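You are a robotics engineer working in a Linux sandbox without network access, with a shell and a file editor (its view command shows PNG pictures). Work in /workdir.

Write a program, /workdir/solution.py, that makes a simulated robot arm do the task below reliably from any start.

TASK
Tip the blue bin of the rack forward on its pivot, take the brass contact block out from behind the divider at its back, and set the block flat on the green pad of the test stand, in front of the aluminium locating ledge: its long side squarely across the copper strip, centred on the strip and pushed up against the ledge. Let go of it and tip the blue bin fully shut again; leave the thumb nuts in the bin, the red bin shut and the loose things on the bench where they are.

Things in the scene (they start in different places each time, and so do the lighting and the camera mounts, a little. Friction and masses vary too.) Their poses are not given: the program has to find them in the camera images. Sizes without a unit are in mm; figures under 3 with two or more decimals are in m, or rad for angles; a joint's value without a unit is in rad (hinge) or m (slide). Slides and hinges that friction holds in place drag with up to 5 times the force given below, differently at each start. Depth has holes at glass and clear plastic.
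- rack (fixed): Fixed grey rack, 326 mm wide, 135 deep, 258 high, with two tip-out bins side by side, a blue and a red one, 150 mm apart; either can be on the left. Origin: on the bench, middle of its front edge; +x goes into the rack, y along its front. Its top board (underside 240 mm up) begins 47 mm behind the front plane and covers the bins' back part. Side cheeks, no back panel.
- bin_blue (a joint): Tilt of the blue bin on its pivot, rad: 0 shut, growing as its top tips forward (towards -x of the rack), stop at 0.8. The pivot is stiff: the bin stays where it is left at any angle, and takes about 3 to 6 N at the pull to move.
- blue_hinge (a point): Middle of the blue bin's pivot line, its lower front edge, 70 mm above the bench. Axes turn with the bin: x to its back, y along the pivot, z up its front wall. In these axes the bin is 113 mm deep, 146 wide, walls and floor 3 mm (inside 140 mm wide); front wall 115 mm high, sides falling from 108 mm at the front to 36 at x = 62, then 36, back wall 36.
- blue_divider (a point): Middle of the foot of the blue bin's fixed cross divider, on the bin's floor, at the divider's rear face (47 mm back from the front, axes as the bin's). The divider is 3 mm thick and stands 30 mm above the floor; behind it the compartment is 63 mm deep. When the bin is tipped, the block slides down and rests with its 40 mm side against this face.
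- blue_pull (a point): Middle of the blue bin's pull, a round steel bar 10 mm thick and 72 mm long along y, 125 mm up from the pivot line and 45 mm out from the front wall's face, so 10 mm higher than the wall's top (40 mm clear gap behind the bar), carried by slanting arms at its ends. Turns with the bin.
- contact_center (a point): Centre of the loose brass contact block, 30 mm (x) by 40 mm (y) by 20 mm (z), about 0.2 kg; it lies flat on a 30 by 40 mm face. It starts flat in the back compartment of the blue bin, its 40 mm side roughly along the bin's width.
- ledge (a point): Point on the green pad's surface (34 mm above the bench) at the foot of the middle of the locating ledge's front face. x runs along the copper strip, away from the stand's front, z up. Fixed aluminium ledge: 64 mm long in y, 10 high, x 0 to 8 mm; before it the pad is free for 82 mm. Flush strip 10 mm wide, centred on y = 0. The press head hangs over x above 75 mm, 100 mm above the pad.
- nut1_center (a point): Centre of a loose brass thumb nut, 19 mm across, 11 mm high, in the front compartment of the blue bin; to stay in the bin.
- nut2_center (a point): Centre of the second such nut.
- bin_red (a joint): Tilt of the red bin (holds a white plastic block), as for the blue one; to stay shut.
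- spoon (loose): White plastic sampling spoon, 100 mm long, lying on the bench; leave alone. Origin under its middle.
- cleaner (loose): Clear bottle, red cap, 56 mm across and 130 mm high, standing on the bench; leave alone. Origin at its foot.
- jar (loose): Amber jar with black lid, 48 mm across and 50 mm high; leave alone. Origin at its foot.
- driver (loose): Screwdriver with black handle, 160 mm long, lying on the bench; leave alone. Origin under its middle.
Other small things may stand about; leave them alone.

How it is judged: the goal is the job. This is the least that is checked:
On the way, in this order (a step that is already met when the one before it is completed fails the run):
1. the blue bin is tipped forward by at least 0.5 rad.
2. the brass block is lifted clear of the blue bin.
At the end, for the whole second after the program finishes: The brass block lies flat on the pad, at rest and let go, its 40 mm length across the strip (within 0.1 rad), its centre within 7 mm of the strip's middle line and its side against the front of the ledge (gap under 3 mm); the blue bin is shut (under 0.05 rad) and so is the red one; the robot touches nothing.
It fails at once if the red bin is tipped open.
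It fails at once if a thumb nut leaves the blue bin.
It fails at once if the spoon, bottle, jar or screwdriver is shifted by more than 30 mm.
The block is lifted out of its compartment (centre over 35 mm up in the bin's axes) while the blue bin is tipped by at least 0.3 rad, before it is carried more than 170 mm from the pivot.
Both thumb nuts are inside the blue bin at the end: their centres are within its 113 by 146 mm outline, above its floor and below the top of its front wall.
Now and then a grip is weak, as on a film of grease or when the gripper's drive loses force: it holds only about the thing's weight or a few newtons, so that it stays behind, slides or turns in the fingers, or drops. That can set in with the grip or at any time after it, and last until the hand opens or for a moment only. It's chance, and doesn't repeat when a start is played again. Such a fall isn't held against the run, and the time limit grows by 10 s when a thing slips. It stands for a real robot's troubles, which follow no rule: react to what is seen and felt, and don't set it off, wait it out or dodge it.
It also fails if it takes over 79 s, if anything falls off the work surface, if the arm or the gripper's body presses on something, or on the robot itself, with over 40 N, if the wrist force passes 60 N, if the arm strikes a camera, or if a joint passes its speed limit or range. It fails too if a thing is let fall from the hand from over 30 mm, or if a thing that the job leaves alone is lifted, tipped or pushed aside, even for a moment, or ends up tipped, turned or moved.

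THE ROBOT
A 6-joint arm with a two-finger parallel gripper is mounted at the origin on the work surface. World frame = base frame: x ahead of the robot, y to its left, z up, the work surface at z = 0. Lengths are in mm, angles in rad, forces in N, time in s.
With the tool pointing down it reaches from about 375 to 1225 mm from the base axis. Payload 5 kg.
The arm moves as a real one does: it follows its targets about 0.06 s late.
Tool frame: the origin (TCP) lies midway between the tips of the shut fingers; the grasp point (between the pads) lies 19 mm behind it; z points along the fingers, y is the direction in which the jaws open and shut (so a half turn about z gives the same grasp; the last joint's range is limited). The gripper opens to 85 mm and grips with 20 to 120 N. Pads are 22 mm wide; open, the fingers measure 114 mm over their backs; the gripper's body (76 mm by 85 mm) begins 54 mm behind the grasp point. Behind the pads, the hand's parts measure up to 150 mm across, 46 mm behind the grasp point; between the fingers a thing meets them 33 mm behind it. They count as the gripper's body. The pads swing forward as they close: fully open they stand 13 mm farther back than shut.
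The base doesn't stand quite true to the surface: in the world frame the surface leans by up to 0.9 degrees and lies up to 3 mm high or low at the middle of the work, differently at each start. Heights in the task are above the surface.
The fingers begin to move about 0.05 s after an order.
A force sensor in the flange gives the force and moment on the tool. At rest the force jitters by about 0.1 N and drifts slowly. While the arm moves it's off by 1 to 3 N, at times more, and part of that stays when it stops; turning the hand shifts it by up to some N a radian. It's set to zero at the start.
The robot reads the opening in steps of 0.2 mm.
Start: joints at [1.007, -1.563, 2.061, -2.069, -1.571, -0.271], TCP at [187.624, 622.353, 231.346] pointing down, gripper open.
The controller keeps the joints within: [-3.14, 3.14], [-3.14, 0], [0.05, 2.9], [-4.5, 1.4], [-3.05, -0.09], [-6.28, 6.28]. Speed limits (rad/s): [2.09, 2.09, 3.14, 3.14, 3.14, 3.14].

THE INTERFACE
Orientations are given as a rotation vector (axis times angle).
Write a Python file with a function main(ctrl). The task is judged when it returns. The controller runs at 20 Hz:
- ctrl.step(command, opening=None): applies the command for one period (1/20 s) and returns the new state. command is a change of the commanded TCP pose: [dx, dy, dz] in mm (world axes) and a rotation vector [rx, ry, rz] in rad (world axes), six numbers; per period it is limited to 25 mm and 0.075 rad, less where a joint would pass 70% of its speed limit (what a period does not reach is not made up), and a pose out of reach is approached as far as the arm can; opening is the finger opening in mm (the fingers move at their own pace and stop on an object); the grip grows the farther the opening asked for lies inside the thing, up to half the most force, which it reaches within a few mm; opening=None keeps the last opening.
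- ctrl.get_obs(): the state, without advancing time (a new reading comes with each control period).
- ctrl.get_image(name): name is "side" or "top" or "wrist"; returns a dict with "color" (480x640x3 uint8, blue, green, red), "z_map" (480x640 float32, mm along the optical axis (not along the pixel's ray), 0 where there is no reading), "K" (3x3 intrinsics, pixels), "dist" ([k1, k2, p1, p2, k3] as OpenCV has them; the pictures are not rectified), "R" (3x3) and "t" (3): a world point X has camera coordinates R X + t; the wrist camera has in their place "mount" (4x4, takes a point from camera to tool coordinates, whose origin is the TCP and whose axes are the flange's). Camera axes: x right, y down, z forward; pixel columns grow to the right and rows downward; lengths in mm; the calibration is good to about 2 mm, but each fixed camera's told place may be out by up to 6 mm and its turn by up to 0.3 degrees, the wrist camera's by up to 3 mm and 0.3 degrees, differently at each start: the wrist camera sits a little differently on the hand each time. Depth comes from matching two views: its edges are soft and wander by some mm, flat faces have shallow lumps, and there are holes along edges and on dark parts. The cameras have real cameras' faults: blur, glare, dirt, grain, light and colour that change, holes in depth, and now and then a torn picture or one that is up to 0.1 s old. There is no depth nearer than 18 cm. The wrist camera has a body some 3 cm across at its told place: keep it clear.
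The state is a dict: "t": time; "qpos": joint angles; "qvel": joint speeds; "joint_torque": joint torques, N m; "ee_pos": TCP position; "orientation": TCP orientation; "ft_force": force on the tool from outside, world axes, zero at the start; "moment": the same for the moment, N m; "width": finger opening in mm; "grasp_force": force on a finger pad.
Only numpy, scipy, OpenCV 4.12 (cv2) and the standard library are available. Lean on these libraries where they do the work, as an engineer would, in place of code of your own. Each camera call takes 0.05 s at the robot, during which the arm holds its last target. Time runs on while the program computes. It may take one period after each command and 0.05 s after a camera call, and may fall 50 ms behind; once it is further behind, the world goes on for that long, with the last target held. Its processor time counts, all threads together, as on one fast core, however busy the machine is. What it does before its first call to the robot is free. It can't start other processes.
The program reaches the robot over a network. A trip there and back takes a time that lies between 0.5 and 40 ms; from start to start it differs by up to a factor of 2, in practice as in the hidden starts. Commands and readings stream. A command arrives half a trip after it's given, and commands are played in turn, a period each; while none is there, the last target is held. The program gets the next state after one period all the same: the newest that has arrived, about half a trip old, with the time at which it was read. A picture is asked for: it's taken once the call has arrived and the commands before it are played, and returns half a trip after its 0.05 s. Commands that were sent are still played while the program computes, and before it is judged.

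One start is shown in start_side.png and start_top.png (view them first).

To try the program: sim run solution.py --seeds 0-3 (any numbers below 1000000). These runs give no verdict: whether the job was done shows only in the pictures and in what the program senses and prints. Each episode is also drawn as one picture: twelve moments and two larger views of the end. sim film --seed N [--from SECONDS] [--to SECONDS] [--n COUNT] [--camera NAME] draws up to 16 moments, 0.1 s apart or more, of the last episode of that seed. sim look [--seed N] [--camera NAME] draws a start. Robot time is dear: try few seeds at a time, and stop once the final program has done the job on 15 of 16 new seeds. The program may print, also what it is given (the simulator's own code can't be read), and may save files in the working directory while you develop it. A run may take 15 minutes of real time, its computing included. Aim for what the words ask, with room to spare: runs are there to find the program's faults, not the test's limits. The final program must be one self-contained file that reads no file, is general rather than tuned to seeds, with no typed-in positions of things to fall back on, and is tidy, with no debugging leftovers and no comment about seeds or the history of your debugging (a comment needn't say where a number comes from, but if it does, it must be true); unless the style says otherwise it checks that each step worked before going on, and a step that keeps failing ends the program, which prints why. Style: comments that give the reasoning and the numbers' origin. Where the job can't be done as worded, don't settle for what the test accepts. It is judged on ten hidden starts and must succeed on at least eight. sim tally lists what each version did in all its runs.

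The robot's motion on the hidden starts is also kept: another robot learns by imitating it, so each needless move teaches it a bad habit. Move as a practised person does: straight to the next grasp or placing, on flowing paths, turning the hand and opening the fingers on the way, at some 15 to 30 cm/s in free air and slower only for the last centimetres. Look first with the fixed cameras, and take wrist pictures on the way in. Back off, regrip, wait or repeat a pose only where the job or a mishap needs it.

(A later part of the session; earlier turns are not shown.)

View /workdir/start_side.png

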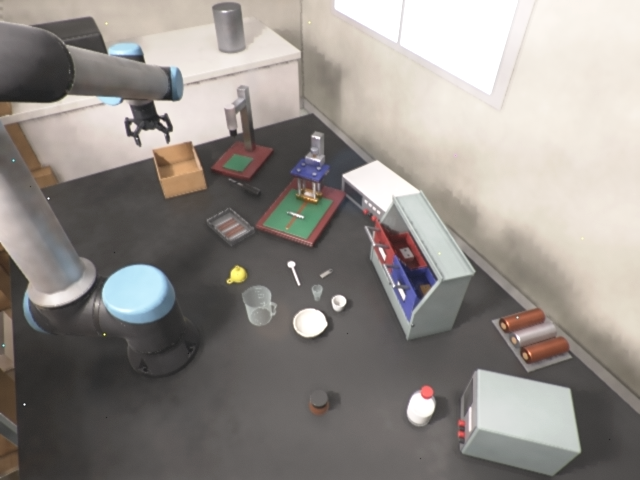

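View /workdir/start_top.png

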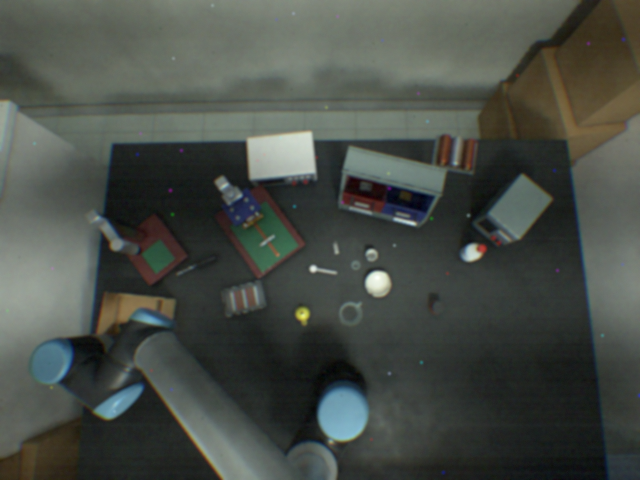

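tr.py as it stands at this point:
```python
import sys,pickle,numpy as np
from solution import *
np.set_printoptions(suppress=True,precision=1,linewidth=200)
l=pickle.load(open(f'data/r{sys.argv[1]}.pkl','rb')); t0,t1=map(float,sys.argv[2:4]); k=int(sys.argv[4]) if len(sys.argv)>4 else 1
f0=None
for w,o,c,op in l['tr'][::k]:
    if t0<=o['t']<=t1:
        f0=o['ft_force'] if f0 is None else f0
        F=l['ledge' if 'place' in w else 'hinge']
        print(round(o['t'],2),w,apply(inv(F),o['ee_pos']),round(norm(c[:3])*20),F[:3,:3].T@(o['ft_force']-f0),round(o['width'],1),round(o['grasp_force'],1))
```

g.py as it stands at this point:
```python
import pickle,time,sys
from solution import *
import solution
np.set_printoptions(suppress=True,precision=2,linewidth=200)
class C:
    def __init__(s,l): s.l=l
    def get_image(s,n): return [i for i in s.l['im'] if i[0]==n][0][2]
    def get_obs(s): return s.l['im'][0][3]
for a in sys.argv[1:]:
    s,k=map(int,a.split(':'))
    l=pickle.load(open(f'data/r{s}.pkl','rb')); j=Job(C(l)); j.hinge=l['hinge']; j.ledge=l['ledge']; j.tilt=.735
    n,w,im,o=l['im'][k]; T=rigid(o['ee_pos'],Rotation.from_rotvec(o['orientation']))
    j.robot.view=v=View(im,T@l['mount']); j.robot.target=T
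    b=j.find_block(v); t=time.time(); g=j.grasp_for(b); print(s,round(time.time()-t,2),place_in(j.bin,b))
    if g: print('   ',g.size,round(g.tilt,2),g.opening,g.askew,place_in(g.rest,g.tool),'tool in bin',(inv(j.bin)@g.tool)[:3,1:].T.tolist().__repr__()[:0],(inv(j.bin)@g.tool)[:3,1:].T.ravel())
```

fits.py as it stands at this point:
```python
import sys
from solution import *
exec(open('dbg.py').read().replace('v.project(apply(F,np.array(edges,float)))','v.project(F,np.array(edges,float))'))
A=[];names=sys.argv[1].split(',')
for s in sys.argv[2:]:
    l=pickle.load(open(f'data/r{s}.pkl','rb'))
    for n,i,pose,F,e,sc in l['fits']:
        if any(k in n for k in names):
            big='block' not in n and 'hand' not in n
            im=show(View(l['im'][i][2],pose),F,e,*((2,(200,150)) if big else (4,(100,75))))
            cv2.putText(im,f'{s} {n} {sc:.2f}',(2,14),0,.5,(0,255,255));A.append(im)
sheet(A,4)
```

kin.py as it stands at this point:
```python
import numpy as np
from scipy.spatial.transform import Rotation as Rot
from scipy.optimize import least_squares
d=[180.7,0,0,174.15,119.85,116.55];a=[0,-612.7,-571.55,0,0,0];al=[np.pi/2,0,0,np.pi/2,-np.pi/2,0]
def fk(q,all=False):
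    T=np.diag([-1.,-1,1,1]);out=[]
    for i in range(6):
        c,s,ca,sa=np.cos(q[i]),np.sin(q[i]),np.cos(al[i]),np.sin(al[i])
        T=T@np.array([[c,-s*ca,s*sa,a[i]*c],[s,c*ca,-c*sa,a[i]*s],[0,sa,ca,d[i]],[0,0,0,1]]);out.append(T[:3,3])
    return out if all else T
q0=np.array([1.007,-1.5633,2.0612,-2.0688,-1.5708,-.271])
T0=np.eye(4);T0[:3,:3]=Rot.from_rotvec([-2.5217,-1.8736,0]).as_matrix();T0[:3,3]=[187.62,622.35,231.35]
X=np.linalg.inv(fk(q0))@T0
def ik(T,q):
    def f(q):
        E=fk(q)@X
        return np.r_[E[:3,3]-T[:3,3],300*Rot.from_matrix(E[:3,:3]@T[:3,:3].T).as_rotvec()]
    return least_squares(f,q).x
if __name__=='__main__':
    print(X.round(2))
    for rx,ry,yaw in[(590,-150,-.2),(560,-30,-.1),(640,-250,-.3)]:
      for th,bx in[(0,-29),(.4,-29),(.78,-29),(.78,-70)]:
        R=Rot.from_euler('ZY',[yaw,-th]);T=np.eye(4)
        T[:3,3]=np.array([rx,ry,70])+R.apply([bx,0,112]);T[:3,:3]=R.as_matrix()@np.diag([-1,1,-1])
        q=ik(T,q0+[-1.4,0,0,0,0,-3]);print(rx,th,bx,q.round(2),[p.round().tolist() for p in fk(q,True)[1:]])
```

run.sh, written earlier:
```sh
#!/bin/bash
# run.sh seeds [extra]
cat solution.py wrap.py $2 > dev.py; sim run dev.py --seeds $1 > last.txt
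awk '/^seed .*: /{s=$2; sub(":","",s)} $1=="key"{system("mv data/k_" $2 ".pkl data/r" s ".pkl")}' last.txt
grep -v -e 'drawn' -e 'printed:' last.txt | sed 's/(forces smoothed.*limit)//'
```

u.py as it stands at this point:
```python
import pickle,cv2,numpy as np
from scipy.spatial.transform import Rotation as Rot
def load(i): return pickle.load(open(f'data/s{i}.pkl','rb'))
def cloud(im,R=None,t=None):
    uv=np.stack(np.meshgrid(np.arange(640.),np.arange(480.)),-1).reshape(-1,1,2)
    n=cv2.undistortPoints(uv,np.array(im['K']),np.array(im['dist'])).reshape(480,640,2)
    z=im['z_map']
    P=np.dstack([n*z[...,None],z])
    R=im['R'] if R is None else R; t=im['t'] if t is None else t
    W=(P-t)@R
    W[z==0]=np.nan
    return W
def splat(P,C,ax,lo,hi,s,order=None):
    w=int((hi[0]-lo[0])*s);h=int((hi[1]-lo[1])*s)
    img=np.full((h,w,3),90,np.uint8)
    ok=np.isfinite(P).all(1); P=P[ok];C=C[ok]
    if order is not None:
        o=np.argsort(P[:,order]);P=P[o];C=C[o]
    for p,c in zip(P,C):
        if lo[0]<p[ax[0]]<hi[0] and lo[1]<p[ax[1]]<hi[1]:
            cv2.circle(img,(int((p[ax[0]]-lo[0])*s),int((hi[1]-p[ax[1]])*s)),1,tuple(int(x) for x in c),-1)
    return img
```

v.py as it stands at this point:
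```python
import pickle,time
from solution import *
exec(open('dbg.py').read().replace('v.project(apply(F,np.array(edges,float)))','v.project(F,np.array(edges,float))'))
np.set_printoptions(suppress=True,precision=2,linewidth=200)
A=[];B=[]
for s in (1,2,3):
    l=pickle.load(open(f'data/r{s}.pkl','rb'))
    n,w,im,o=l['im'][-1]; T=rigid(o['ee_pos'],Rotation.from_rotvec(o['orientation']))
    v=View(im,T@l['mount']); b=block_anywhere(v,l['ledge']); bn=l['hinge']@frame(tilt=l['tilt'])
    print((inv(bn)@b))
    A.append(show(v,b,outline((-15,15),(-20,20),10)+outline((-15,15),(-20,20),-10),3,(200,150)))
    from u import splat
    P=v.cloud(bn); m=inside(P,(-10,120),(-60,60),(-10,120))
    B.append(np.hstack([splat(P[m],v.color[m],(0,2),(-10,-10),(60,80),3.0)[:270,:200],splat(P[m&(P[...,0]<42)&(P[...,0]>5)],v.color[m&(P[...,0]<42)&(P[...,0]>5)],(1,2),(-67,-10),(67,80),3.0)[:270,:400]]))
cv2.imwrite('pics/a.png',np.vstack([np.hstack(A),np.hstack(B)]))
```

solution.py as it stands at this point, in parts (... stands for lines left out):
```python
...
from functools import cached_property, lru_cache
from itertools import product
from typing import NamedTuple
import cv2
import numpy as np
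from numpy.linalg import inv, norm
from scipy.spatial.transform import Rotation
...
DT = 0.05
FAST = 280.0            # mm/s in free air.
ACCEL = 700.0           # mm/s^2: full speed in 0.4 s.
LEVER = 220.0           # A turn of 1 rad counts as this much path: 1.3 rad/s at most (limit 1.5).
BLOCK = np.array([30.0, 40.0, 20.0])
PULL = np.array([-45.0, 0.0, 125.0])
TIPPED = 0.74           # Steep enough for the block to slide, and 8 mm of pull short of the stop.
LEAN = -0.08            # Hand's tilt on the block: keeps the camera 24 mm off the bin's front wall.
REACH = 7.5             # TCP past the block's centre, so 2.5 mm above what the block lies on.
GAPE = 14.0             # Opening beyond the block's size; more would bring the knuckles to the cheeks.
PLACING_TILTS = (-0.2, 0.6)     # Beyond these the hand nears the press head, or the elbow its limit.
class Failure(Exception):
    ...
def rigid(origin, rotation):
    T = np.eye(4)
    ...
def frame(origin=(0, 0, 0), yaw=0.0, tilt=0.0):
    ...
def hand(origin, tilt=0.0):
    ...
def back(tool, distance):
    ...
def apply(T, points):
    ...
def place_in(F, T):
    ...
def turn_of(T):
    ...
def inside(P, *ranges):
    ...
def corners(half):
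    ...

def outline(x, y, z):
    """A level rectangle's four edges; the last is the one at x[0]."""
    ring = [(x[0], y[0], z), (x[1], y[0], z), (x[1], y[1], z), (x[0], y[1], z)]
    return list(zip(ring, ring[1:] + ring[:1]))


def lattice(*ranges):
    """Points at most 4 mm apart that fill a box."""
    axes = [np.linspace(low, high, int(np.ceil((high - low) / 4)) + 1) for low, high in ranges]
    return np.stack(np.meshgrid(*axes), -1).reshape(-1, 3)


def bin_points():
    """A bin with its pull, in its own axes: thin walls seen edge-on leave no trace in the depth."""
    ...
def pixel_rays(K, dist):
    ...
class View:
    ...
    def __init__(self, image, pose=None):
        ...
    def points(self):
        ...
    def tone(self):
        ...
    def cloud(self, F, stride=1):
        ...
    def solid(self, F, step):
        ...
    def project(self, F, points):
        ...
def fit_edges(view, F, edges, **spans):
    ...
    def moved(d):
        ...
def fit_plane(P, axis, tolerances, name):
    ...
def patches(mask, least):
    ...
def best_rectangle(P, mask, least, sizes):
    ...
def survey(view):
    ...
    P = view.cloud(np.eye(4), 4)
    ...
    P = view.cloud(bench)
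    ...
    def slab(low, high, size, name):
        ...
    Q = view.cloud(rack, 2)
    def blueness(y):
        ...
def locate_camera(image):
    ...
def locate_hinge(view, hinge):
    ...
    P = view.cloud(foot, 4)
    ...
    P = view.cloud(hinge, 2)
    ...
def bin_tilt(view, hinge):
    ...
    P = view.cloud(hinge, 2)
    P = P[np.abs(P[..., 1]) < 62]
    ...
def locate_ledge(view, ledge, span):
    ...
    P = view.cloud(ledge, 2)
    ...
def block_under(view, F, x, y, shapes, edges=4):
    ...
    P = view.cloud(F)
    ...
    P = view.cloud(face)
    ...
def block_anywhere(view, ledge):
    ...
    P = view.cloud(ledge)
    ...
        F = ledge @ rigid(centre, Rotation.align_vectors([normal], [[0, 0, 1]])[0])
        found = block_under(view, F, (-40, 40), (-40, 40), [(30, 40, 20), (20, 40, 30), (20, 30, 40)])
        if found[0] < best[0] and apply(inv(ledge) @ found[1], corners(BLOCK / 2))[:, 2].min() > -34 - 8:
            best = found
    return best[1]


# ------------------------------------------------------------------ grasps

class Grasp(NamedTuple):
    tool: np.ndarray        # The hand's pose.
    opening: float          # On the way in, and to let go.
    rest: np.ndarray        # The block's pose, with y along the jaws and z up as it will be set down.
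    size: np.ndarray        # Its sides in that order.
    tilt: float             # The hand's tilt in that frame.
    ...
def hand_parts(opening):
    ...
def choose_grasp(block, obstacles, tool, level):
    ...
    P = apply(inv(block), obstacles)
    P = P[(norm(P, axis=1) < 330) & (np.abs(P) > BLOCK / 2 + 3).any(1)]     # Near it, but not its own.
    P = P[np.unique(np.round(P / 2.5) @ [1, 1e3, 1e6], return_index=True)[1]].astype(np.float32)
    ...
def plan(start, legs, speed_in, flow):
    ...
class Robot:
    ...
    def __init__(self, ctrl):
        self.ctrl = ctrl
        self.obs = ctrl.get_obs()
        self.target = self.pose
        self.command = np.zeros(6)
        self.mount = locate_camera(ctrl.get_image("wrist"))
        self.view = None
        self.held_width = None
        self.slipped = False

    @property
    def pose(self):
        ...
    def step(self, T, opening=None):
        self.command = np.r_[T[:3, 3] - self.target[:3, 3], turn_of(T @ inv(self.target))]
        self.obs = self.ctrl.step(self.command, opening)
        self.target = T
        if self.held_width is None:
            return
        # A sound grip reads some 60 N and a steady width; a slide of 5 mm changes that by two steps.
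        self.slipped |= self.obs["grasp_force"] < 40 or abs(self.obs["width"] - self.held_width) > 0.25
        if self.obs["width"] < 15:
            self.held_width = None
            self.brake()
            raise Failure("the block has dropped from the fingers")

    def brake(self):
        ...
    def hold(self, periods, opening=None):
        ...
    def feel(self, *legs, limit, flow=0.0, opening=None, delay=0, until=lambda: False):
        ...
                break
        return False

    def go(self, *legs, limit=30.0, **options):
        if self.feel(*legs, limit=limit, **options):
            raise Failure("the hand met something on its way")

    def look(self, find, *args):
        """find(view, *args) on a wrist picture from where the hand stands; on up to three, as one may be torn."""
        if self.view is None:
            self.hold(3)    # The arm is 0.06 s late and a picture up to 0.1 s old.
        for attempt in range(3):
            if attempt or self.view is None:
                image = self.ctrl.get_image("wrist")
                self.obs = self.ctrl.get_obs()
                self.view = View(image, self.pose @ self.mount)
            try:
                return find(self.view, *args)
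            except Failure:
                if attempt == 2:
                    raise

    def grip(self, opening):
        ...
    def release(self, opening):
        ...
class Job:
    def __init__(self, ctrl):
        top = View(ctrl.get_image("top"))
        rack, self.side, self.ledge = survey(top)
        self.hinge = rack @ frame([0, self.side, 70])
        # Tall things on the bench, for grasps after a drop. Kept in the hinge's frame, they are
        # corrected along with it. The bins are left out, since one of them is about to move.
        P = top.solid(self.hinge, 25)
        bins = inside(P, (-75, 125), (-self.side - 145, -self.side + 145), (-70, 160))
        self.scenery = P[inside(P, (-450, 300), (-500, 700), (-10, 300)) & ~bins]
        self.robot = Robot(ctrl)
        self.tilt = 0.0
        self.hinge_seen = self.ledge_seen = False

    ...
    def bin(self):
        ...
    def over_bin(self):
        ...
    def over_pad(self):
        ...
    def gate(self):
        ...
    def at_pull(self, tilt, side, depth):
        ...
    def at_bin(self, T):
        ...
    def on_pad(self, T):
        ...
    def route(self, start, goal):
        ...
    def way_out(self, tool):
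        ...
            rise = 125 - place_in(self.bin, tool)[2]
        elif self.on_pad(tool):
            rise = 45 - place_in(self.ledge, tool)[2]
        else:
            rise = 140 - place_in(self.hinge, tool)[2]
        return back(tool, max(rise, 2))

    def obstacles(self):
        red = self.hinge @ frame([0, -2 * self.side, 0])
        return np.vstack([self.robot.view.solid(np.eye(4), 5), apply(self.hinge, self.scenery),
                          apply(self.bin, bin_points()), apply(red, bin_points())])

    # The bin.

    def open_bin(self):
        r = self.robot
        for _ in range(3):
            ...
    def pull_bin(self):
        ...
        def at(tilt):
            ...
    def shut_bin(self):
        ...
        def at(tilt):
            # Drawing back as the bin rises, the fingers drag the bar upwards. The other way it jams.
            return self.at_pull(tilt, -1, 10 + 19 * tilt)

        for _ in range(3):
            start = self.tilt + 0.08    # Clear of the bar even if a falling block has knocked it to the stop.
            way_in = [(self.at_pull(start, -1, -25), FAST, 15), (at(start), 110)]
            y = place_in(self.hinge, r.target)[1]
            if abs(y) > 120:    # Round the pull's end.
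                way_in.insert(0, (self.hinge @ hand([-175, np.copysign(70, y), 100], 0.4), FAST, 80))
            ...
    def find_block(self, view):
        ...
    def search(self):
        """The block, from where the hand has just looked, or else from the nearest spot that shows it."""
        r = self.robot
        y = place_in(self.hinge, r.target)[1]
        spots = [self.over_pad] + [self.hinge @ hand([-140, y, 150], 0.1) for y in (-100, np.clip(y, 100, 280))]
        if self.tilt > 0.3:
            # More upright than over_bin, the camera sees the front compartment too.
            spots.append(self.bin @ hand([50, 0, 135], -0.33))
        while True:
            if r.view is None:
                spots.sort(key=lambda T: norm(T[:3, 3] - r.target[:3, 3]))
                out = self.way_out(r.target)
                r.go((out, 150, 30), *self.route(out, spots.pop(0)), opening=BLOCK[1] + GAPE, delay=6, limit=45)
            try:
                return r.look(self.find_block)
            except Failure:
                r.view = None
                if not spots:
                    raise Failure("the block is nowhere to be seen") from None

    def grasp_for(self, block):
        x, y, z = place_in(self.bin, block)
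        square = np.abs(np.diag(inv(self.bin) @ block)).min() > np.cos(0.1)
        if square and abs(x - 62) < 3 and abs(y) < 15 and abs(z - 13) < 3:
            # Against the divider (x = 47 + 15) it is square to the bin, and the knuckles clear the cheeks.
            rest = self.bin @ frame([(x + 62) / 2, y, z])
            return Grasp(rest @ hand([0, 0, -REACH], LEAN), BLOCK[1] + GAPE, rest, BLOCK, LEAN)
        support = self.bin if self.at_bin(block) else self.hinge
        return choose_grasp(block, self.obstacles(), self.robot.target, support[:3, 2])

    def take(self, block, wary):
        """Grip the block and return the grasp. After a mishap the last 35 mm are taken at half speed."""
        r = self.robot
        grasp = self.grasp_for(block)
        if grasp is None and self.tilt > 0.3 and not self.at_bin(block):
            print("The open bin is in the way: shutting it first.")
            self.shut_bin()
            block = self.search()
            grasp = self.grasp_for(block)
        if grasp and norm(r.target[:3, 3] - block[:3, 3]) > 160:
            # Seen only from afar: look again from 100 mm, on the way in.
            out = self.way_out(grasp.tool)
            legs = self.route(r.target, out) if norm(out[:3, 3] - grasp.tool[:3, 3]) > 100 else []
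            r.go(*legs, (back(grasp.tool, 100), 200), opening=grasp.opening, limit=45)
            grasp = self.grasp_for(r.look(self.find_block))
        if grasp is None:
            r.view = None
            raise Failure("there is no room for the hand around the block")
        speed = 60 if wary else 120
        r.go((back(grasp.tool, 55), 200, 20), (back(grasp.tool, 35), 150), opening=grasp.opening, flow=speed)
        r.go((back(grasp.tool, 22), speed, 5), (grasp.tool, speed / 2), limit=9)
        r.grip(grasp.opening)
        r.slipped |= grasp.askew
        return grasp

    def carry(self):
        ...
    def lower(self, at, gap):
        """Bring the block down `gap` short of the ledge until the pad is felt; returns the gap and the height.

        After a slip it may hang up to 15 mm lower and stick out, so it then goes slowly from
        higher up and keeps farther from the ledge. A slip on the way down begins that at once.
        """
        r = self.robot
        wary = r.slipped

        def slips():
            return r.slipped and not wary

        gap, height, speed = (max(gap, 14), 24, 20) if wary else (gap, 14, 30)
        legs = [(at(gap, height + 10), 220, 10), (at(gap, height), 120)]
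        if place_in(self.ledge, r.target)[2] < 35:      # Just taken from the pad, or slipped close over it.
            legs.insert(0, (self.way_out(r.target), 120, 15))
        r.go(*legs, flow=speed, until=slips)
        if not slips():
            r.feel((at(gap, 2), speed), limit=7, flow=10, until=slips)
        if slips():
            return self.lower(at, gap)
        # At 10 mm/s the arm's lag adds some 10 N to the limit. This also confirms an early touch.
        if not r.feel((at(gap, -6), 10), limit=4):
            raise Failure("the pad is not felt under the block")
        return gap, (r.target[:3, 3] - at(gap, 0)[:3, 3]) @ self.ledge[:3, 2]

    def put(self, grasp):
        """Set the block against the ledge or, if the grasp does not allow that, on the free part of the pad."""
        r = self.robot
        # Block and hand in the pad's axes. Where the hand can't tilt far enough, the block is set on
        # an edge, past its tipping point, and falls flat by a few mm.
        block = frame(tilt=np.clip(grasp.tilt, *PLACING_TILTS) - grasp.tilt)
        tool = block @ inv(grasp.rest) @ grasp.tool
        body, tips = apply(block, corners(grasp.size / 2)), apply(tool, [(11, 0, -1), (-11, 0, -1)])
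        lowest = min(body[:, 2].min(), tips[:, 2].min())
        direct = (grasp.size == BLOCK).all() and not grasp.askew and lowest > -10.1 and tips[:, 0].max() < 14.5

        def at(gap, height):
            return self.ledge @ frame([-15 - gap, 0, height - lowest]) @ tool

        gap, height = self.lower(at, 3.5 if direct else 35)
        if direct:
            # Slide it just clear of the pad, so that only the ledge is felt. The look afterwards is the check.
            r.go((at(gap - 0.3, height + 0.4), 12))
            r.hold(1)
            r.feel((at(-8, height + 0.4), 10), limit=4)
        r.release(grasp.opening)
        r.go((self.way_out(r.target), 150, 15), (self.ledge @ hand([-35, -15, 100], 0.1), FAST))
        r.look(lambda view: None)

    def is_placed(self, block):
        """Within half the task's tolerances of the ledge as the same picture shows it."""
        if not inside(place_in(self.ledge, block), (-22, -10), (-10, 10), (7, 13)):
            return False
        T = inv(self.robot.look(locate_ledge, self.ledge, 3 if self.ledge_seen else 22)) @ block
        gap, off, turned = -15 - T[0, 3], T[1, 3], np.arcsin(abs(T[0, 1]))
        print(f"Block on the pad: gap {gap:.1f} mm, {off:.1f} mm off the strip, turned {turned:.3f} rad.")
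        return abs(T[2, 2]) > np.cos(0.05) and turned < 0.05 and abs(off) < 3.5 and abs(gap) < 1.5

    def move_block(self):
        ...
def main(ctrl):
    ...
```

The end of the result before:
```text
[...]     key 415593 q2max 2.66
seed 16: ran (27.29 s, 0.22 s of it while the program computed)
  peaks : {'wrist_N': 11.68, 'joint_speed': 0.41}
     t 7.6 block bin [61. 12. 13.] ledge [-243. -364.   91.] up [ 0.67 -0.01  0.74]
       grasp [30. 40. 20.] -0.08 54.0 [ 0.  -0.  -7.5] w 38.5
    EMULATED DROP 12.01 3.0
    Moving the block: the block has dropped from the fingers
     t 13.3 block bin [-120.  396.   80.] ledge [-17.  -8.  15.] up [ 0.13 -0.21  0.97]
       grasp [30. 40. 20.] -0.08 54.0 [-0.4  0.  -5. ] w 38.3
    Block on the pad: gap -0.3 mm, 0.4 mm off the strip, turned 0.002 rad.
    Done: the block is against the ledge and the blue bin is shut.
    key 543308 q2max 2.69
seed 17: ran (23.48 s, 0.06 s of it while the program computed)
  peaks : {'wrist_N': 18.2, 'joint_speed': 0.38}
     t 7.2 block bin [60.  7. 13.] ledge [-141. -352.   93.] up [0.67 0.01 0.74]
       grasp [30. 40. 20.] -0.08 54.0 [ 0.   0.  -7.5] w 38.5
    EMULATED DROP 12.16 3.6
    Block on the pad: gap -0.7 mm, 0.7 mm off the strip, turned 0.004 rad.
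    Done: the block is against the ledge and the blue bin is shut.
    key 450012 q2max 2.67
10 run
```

```bash
cd /workdir; python3 tr.py 13 13.5 14.3; python3 g.py 13:-1; python3 fits.py block 13; python3 - <<'E'
import pickle,cv2,numpy as np
l=pickle.load(open('data/r13.pkl','rb'))
cv2.imwrite('pics/b.png',np.hstack([((i[2]['color']/255.)**.7*255).astype(np.uint8) for i in l['im'][-2:]]))
E
sim film --seed 13 --from 11 --to 14.3 --n 8 --camera wrist
```

View /workdir/pics/b.png

```text
13.52 take:771 [-284.9   48.5   30.9] 0 [0. 0. 0.] 54.0 0.0
13.57 take:771 [-284.8   48.5   31. ] 0 [-0.1 -0.   0.3] 54.0 0.0
13.75 take:776 [-284.7   48.5   31. ] 17 [0.1 0.2 0.9] 54.0 0.0
13.8 take:776 [-284.6   48.5   30.3] 51 [ 0.  -0.2  1.5] 54.0 0.0
13.85 take:776 [-284.4   48.6   28.2] 85 [1.2 0.2 1.4] 54.0 0.0
13.9 take:776 [-284.3   49.    24.3] 119 [0.3 0.1 1.8] 54.0 0.0
13.95 take:776 [-284.3   49.5   18.7] 153 [ 0.2 -0.1  1.1] 54.0 0.0
14.0 take:776 [-284.1   50.1   11.4] 186 [0.3 0.2 2.4] 54.0 0.0
14.05 take:776 [-284.    50.9    2.6] 194 [-0.6  0.3  2. ] 54.0 0.0
14.1 take:776 [-284.    51.8   -6.9] 174 [-0.7 -0.6 -0.2] 54.0 0.0
14.15 take:776 [-284.2   52.7  -15.8] 144 [-0.1  0.5 -1. ] 54.0 0.1
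14.2 take:776 [-282.9   52.7  -22.3] 110 [ 15.    6.6 111.6] 54.0 54.7
13 0.06 [-252.33   56.39  145.13]
    [30. 40. 20.] -0.08 54.0 False [-0.6   0.   -7.48] tool in bin  [   0.74    0.17   -0.66   -0.67    0.08   -0.73 -257.38   56.99  139.62]
picture: /workdir/pics/part_1_13.png
```

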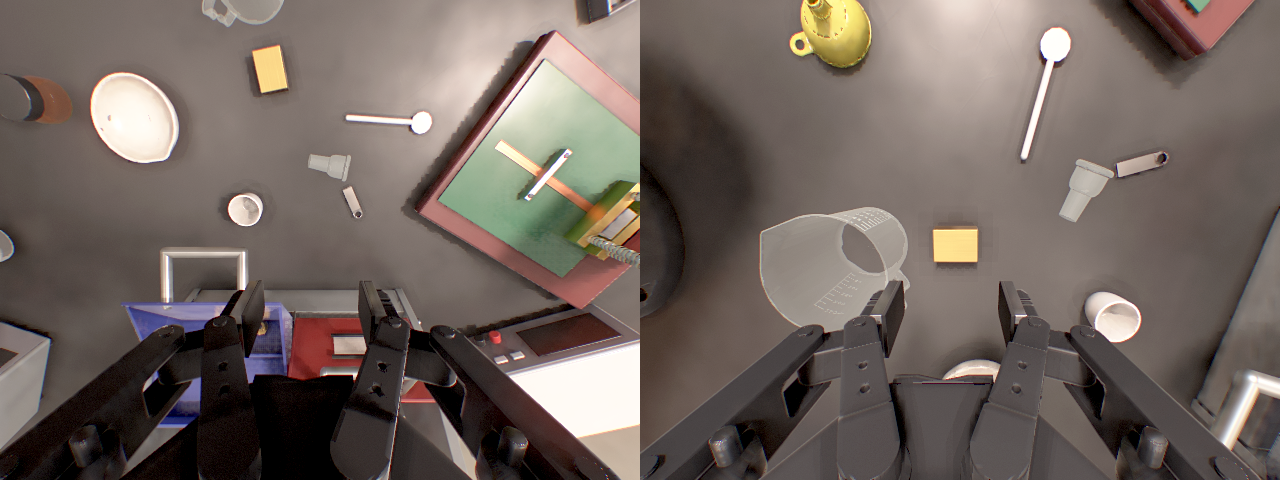

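```bash
cd /workdir; python3 - <<'E'
s=open('solution.py').read()
def rep(a,b):
    global s
    assert s.count(a)==1,(s.count(a),a)
    s=s.replace(a,b)
rep('''# ------------------------------------------------------------------ grasps
''','''def glass_among(points, top, side):
    """Those world points that may be glass: both fixed cameras see a hole in the depth there.

    From above a glass shows as a thin ring, from the side as a broad patch; narrower holes are
    edges or noise. Both are widened for the cameras' errors.
    """
    for view, width in ((top, 2), (side, 7)):
        holes = cv2.morphologyEx((view.depth == 0).astype(np.uint8), cv2.MORPH_OPEN, np.ones((width, width)))
        holes = cv2.dilate(holes, np.ones((5, 5)))
        if len(points):
            u, v = np.clip(np.rint(view.project(np.eye(4), points)), 0, (639, 479)).astype(int).T
            points = points[holes[v, u] > 0]
    return points


# ------------------------------------------------------------------ grasps
''')
rep('''def lattice(*ranges):
    """Points at most 4 mm apart that fill a box."""
    axes = [np.linspace(low, high, int(np.ceil((high - low) / 4)) + 1) for low, high in ranges]''','''def lattice(*ranges, step=4):
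    """Points at most `step` apart that fill a box."""
    axes = [np.linspace(low, high, int(np.ceil((high - low) / step)) + 1) for low, high in ranges]''')
rep('''        top = View(ctrl.get_image("top"))
        rack, self.side, self.ledge = survey(top)
''','''        self.fixed_views = top, _ = View(ctrl.get_image("top")), View(ctrl.get_image("side"))
        rack, self.side, self.ledge = survey(top)
''')
rep('''    def obstacles(self):
        red = self.hinge @ frame([0, -2 * self.side, 0])
        return np.vstack([self.robot.view.solid(np.eye(4), 5), apply(self.hinge, self.scenery),
                          apply(self.bin, bin_points()), apply(red, bin_points())])
''','''    def on_bench(self, T):
        return not (self.at_bin(T) or self.on_pad(T))

    def obstacles(self, block):
        red = self.hinge @ frame([0, -2 * self.side, 0])
        clouds = [self.robot.view.solid(np.eye(4), 5), apply(self.hinge, self.scenery),
                  apply(self.bin, bin_points()), apply(red, bin_points())]
        if self.on_bench(block):
            around = block[:3, 3] + lattice((-140, 140), (-140, 140), (0, 140), step=7)
            clouds.append(glass_among(around, *self.fixed_views))
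        return np.vstack(clouds)
''')
rep("self.obstacles(), self","self.obstacles(block), self")
rep('''    def look(self, find, *args):
        """find(view, *args) on a wrist picture from where the hand stands; on up to three, as one may be torn."""
        if self.view is None:
            self.hold(3)    # The arm is 0.06 s late and a picture up to 0.1 s old.
        for attempt in range(3):
            if attempt or self.view is None:
                image = self.ctrl.get_image("wrist")
                self.obs = self.ctrl.get_obs()
                self.view = View(image, self.pose @ self.mount)
''','''    def snap(self):
        """Take a wrist picture. It stays in self.view until the hand moves."""
        if self.view is None:
            self.hold(3)    # The arm is 0.06 s late and a picture up to 0.1 s old.
        image = self.ctrl.get_image("wrist")
        self.obs = self.ctrl.get_obs()
        self.view = View(image, self.pose @ self.mount)

    def look(self, find, *args):
        """find(view, *args) on a picture from where the hand stands; on up to three, as one may be torn."""
        for attempt in range(3):
            if attempt or self.view is None:
                self.snap()
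''')
rep("r.look(lambda view: None)","r.snap()")
rep('''        self.slipped = False

''','''        self.slipped = False
        self.last_held = self.target[:3, 3]

''')
rep('''        if self.obs["width"] < 15:
''','''        if self.obs["grasp_force"] > 10:
            self.last_held = self.obs["ee_pos"]
        if self.obs["width"] < 15:
''')
rep('''or else from the nearest spot that shows it."""''','''or else from other spots, nearest to the loss first."""''')
rep('''        y = place_in(self.hinge, r.target)[1]
        spots = [self.over_pad] + [self.hinge @ hand([-140, y, 150], 0.1) for y in (-100, np.clip(y, 100, 280))]
''','''        lost_at = np.clip(apply(inv(self.hinge), r.last_held)[1] + 50, 120, 280)
        spots = [self.over_pad] + [self.hinge @ hand([-140, y, 150], 0.1) for y in (-100, lost_at)]
''')
rep('''        while True:
            if r.view is None:
                spots.sort(key=lambda T: norm(T[:3, 3] - r.target[:3, 3]))
''','''        spots.sort(key=lambda T: norm(T[:3, 3] - r.last_held))
        while True:
            if r.view is None:
''')
rep('''        speed = 60 if wary else 120
        r.go((back(grasp.tool, 55), 200, 20), (back(grasp.tool, 35), 150), opening=grasp.opening, flow=speed)
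''','''        # A hard knock at 50 mm/s stays under the wrist's 60 N. On the bench any part of the hand might knock.
        speed = 50 if wary else 120
        slow = 85 if self.on_bench(block) else 35
        r.go((back(grasp.tool, slow + 15), 200, 20), (back(grasp.tool, slow), 150), opening=grasp.opening, flow=speed)
''')
rep('''Grip the block and return the grasp. After a mishap the last 35 mm are taken at half speed.''','''Grip the block and return the grasp; `wary` after a mishap.''')
rep("(grasp.tool, speed / 2)","(grasp.tool, 0.6 * speed)")
rep("speed = 50 if wary else 120","speed = 50 if wary else 110")
rep('''        legs = [(at(gap, height + 10), 220, 10), (at(gap, height), 120)]
        if place_in(self.ledge, r.target)[2] < 35:      # Just taken from the pad, or slipped close over it.
            legs.insert(0, (self.way_out(r.target), 120, 15))
''','''        legs = [(at(gap, height + 10), 220, 10), (at(gap, height), 120)]
        x, y, z = place_in(self.ledge, r.target) - place_in(self.ledge, at(gap, 0))
        if z < height + 10:
            if np.hypot(x, y) < 20 and norm(turn_of(inv(r.target) @ at(gap, 0))) < 0.15:
                legs = [(at(gap, np.clip(z, 4, height)), 50)]       # Nearly there: no need to rise.
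            else:
                legs.insert(0, (self.way_out(r.target), 120, 15))   # Just taken elsewhere on the pad.
''')
rep("abs(gap) < 1.5","gap < 1.3")
open('solution.py','w').write(s)
E
cat > v.py <<'E'
import pickle,time
from solution import *
A=[]
for i in range(8):
    d=pickle.load(open(f'data/s{i}.pkl','rb')); top,side=View(d['top'][0]),View(d['side'][0])
    G=glass_among(lattice((150,650),(-500,350),(10,150),step=7),top,side)
    im=side.color.copy()
    for p,g in zip(side.project(np.eye(4),G),G): cv2.circle(im,tuple(p.astype(int).tolist()),1,(0,int(g[2]*1.7),255),-1)
    A.append(im[130:450,160:520])
cv2.imwrite('pics/a.png',np.vstack([np.hstack(A[:4]),np.hstack(A[4:])]))
for s in range(18):
    l=pickle.load(open(f'data/r{s}.pkl','rb')); F=np.array([o['ft_force'] for w,o,c,op in l['tr'] if w.startswith('pull')]); print(s,norm(F-F[0],axis=1).max().round(1),end='; ')
E
python3 v.py
```

View /workdir/pics/a.png

```text
0 13.4; 1 12.5; 2 9.7; 3 8.6; 4 13.7; 5 13.3; 6 9.2; 7 13.0; 8 12.8; 9 8.5; 10 9.2; 11 14.1; 12 13.0; 13 12.6; 14 12.9; 15 15.6; 16 8.2; 17 9.9;
```

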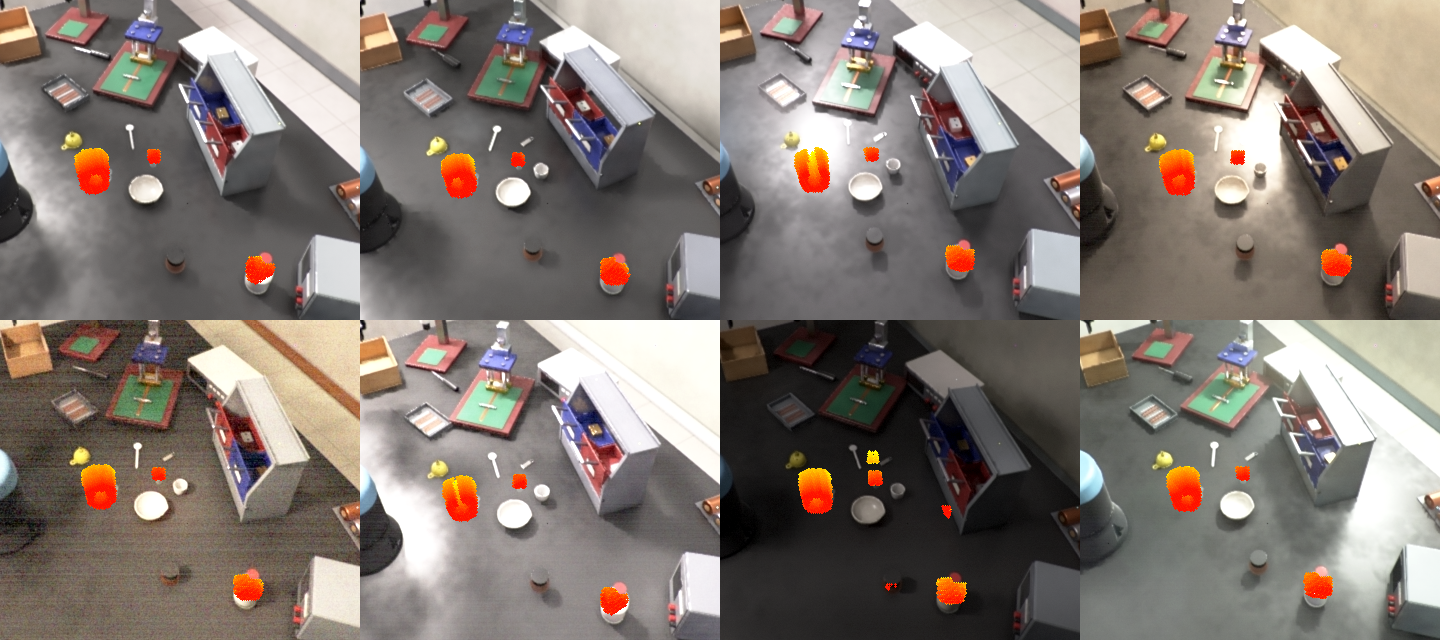

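```bash
cd /workdir; cat > clr.py <<'E'
import pickle,sys
from solution import *
from kin import fk
for s in sys.argv[1:]:
    l=pickle.load(open(f'data/r{s}.pkl','rb'))
    low=min((min(p[2] for p in fk(o['qpos'],True)[2:5]),w,np.round(fk(o['qpos'],True)[2]).tolist()) for w,o,c,op in l['tr'])
    print(s,round(low[0]),low[1:])
d=pickle.load(open('data/s0.pkl','rb')); G=glass_among(lattice((150,350),(-150,100),(10,200),step=4),View(d['top'][0]),View(d['side'][0])); print(G.min(0),G.max(0))
E
python3 clr.py 5 6 8 14 17 15; ./run.sh 13 hook.py; ./run.sh 20-27 hook.py
```

```text
5 161 ('take:755', [291.0, -25.0, 161.0])
6 236 ('lower:790', [265.0, -23.0, 236.0])
8 226 ('lower:814', [262.0, -4.0, 226.0])
14 221 ('take:778', [567.0, 87.0, 270.0])
17 274 ('take:778', [353.0, -183.0, 274.0])
15 272 ('take:778', [368.0, -135.0, 272.0])
[226.         -90.47619048  10.        ] [318.           4.76190476 192.08333333]
seed 13: ran (38.46 s, 0.28 s of it while the program computed)
  peaks : {'wrist_N': 14.39, 'joint_speed': 0.49}
     t 7.4 block bin [61.  8. 13.] ledge [-211. -363.   92.] up [ 0.66 -0.    0.75]
       grasp [30. 40. 20.] -0.08 54.0 [ 0.   0.  -7.5] w 38.5
    EMULATED DROP 9.54 0.8
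    Moving the block: the block has dropped from the fingers
     t 12.8 block bin [-200.   33.  114.] ledge [-317. -125.  -18.] up [0.01 0.   1.  ]
       grasp [40. 30. 20.] 0.22 44.0 [ 1.6 -0.  -7.3] w 28.6
     t 23.0 block bin [-163.  321.  125.] ledge [-50.  -0.  10.] up [-0.01 -0.01  1.  ]
       grasp [30. 40. 20.] -0.08 54.0 [-0.6  0.  -7.5] w 38.5
    Block on the pad: gap -1.2 mm, 0.5 mm off the strip, turned 0.004 rad.
    Done: the block is against the ledge and the blue bin is shut.
    key 422087 q2max 2.77
1 run
seed 20: ran (31.79 s)
  peaks : {'wrist_N': 12.21, 'joint_speed': 0.41}
     t 7.2 block bin [ 61. -11.  13.] ledge [ -74. -334.   85.] up [ 0.68 -0.01  0.73]
       grasp [30. 40. 20.] -0.08 54.0 [ 0.  -0.  -7.5] w 38.7
    EMULATED DROP 10.77 2.3381443298969073
    Moving the block: the block has dropped from the fingers
     t 12.1 block bin [-133.  248.   87.] ledge [-24. -16.  10.] up [-0.02 -0.01  1.  ]
       grasp [40. 30. 20.] -0.08 44.0 [-0.6  0.  -7.5] w 28.6
     t 17.1 block bin [-155.  241.  107.] ledge [-50.  -0.  10.] up [0.02 0.01 1.  ]
       grasp [30. 40. 20.] -0.08 54.0 [-0.6  0.  -7.5] w 38.7
    Block on the pad: gap 0.0 mm, -0.6 mm off the strip, turned 0.006 rad.
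    Done: the block is against the ledge and the blue bin is shut.
    key 102008 q2max 2.74
seed 21: ran (28.22 s, 0.13 s of it while the program computed)
  peaks : {'wrist_N': 14.09, 'joint_speed': 0.36}
     t 7.2 block bin [62.  8. 13.] ledge [-142. -351.   82.] up [ 0.66 -0.01  0.75]
       grasp [30. 40. 20.] -0.08 54.0 [ 0.   0.  -7.5] w 38.7
    EMULATED DROP 11.55 3.0742268041237115
    Moving the block: the block has dropped from the fingers
     t 13.1 block bin [-174.  275.  127.] ledge [-20.  -1.  15.] up [ 0.   -0.24  0.97]
       grasp [30. 40. 20.] -0.08 54.0 [-0.4  0.  -5. ] w 38.5
    Block on the pad: gap -0.7 mm, 0.5 mm off the strip, turned 0.002 rad.
    Done: the block is against the ledge and the blue bin is shut.
    key 273331 q2max 2.65
seed 22: ran (25.83 s, 0.15 s of it while the program computed)
  peaks : {'wrist_N': 22.61, 'joint_speed': 0.39}
     t 7.6 block bin [62.  2. 13.] ledge [-212. -352.   76.] up [ 0.66 -0.01  0.75]
       grasp [30. 40. 20.] -0.08 54.0 [ 0.   0.  -7.5] w 38.7
    EMULATED DROP 11.38 2.548453608247423
    Moving the block: the block has dropped from the fingers
     t 12.5 block bin [-109.  370.   63.] ledge [-24.  -0.  10.] up [-0.01 -0.    1.  ]
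       grasp [30. 40. 20.] -0.08 54.0 [-0.6  0.  -7.5] w 38.7
    Block on the pad: gap -1.0 mm, -0.3 mm off the strip, turned 0.007 rad.
    Done: the block is against the ledge and the blue bin is shut.
    key 502721 q2max 2.68
    weak [(14.91, 12.6), (14.96, 8.7), (15.01, 7.7)] (17.96, 7.7) 62
seed 23: ran (48.51 s, 0.42 s of it while the program computed)
  peaks : {'wrist_N': 16.53, 'joint_speed': 0.4}
     t 7.1 block bin [62.  1. 13.] ledge [ -94. -295.   86.] up [ 0.68 -0.01  0.74]
       grasp [30. 40. 20.] -0.08 54.0 [ 0.  -0.  -7.5] w 38.5
    EMULATED DROP 8.75 0.3752577319587629
    Moving the block: the block has dropped from the fingers
     t 10.2 block bin [18.  4. 18.] ledge [-117. -267.   61.] up [ 0.69 -0.23  0.69]
       grasp [30. 40. 20.] -0.38 60.210235797502676 [-0.7  0.5 -1.8] w 39.1
     t 18.7 block bin [-131.  233.   83.] ledge [-51.  -0.  10.] up [ 0.   -0.01  1.  ]
       grasp [30. 40. 20.] -0.08 54.0 [-0.6  0.  -7.5] w 38.5
     t 25.1 block bin [-108.  266.   63.] ledge [-6. -1. 10.] up [ 0.   -0.01  1.  ]
       grasp [30. 40. 20.] -0.08 54.0 [-0.6 -0.  -7.5] w 38.5
     t 30.6 block bin [-110.  264.   64.] ledge [-9. -1. 10.] up [ 0.   -0.01  1.  ]
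       grasp [30. 40. 20.] -0.08 54.0 [-0.6 -0.  -7.5] w 38.5
     t 36.0 block bin [-108.  266.   63.] ledge [-6. -0. 10.] up [ 0.   -0.01  1.  ]
       grasp [30. 40. 20.] -0.08 54.0 [-0.6  0.  -7.5] w 38.5
     t 41.5 block bin [-108.  265.   63.] ledge [-7. -0. 10.] up [ 0.   -0.01  1.  ]
       grasp [30. 40. 20.] -0.08 54.0 [-0.6  0.  -7.5] w 38.5
    Stopped: the block could not be placed
    key 188379 q2max 2.64
seed 24: ran (48.08 s, 0.16 s of it while the program computed)
  peaks : {'wrist_N': 16.41, 'joint_speed': 0.4}
     t 7.6 block bin [61.  8. 13.] ledge [-242. -490.   91.] up [0.67 0.01 0.74]
       grasp [30. 40. 20.] -0.08 54.0 [-0.   0.  -7.5] w 38.7
    Moving the block: the block has dropped from the fingers
     t 10.5 block bin [61.  8. 13.] ledge [-242. -490.   90.] up [0.67 0.   0.74]
    EMULATED DROP 11.5 2.618556701030928
    Moving the block: the hand met something on its way
     t 13.3 block bin [61.  2. 13.] ledge [-245. -495.   89.] up [0.65 0.01 0.76]
       grasp [30. 40. 20.] -0.08 54.0 [ 0.   0.  -7.5] w 38.7
     t 24.7 block bin [-140.  498.   86.] ledge [-9. -1. 10.] up [ 0.01 -0.    1.  ]
       grasp [30. 40. 20.] -0.08 54.0 [-0.6  0.  -7.5] w 38.7
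     t 30.1 block bin [-138.  500.   85.] ledge [-6. -1. 10.] up [ 0.01 -0.    1.  ]
       grasp [30. 40. 20.] -0.08 54.0 [-0.6 -0.  -7.5] w 38.7
     t 35.7 block bin [-138.  500.   85.] ledge [-6. -1. 10.] up [ 0.01 -0.    1.  ]
       grasp [30. 40. 20.] -0.08 54.0 [-0.6  0.  -7.5] w 38.7
     t 41.2 block bin [-140.  498.   86.] ledge [-9. -1. 10.] up [ 0.01 -0.    1.  ]
       grasp [30. 40. 20.] -0.08 54.0 [-0.6 -0.  -7.5] w 38.7
    Stopped: the block could not be placed
    key 446851 q2max 2.62
    weak [(9.13, 13.6), (9.18, 5.0), (11.85, 5.5)] (11.9, 5.3) 4
seed 25: ran (29.85 s, 0.21 s of it while the program computed)
  peaks : {'wrist_N': 15.19, 'joint_speed': 0.4}
     t 7.7 block bin [61. -8. 13.] ledge [-308. -423.   94.] up [ 0.66 -0.01  0.75]
       grasp [30. 40. 20.] -0.08 54.0 [ 0.   0.  -7.5] w 38.5
    EMULATED DROP 10.93 1.9876288659793815
    Moving the block: the block has dropped from the fingers
     t 12.9 block bin [-146.  282.   55.] ledge [-164. -112.  -16.] up [-0.01 -0.    1.  ]
       grasp [30. 40. 20.] -0.08 54.0 [-0.4 -0.  -5. ] w 38.5
    Block on the pad: gap -1.1 mm, -0.8 mm off the strip, turned 0.008 rad.
    Done: the block is against the ledge and the blue bin is shut.
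    key 422292 q2max 2.68
seed 26: ran (35.48 s, 0.32 s of it while the program computed)
  peaks : {'wrist_N': 13.07, 'joint_speed': 0.59}
     t 7.3 block bin [61. -7. 13.] ledge [ -70. -395.   90.] up [ 0.67 -0.01  0.74]
       grasp [30. 40. 20.] -0.08 54.0 [ 0.   0.  -7.5] w 38.7
    EMULATED DROP 10.3 1.6721649484536083
    Moving the block: the block has dropped from the fingers
     t 12.2 block bin [-118.  162.   32.] ledge [ -78. -172.  -17.] up [1. 0. 0.]
       grasp [30. 40. 20.] 0.82 54.0 [ 5.5 -0.  -5.1] w 38.7
     t 23.7 block bin [-157.  314.  106.] ledge [-46.  -1.  10.] up [-0.   -0.01  1.  ]
       grasp [30. 40. 20.] -0.08 54.0 [-0.6 -0.  -7.5] w 38.7
    Block on the pad: gap 0.9 mm, -0.3 mm off the strip, turned 0.001 rad.
    Done: the block is against the ledge and the blue bin is shut.
    key 304622 q2max 2.75
    weak [(18.98, 25.9), (19.03, 19.7), (19.08, 17.0)] (19.08, 17.0) 3
seed 27: ran (38.88 s, 0.28 s of it while the program computed)
  peaks : {'wrist_N': 11.9, 'joint_speed': 0.4}
     t 7.7 block bin [63. -6. 13.] ledge [-305. -405.   82.] up [0.67 0.01 0.74]
       grasp [30. 40. 20.] -0.08 54.0 [ 0.  -0.  -7.5] w 38.7
    EMULATED DROP 10.68 1.7422680412371132
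    Moving the block: the block has dropped from the fingers
     t 12.7 block bin [-131.  304.   50.] ledge [-104. -115.  -19.] up [-0.01  1.   -0.  ]
       grasp [40. 30. 20.] 1.27 44.0 [ 7.2 -0.  -2.2] w 29.2
     t 23.8 block bin [-177.  398.  124.] ledge [-57.  -1.  10.] up [0.   0.01 1.  ]
       grasp [30. 40. 20.] -0.08 54.0 [-0.6  0.  -7.5] w 38.7
    Block on the pad: gap -1.0 mm, -0.0 mm off the strip, turned 0.006 rad.
    Done: the block is against the ledge and the blue bin is shut.
    key 303460 q2max 2.71
8 run
```

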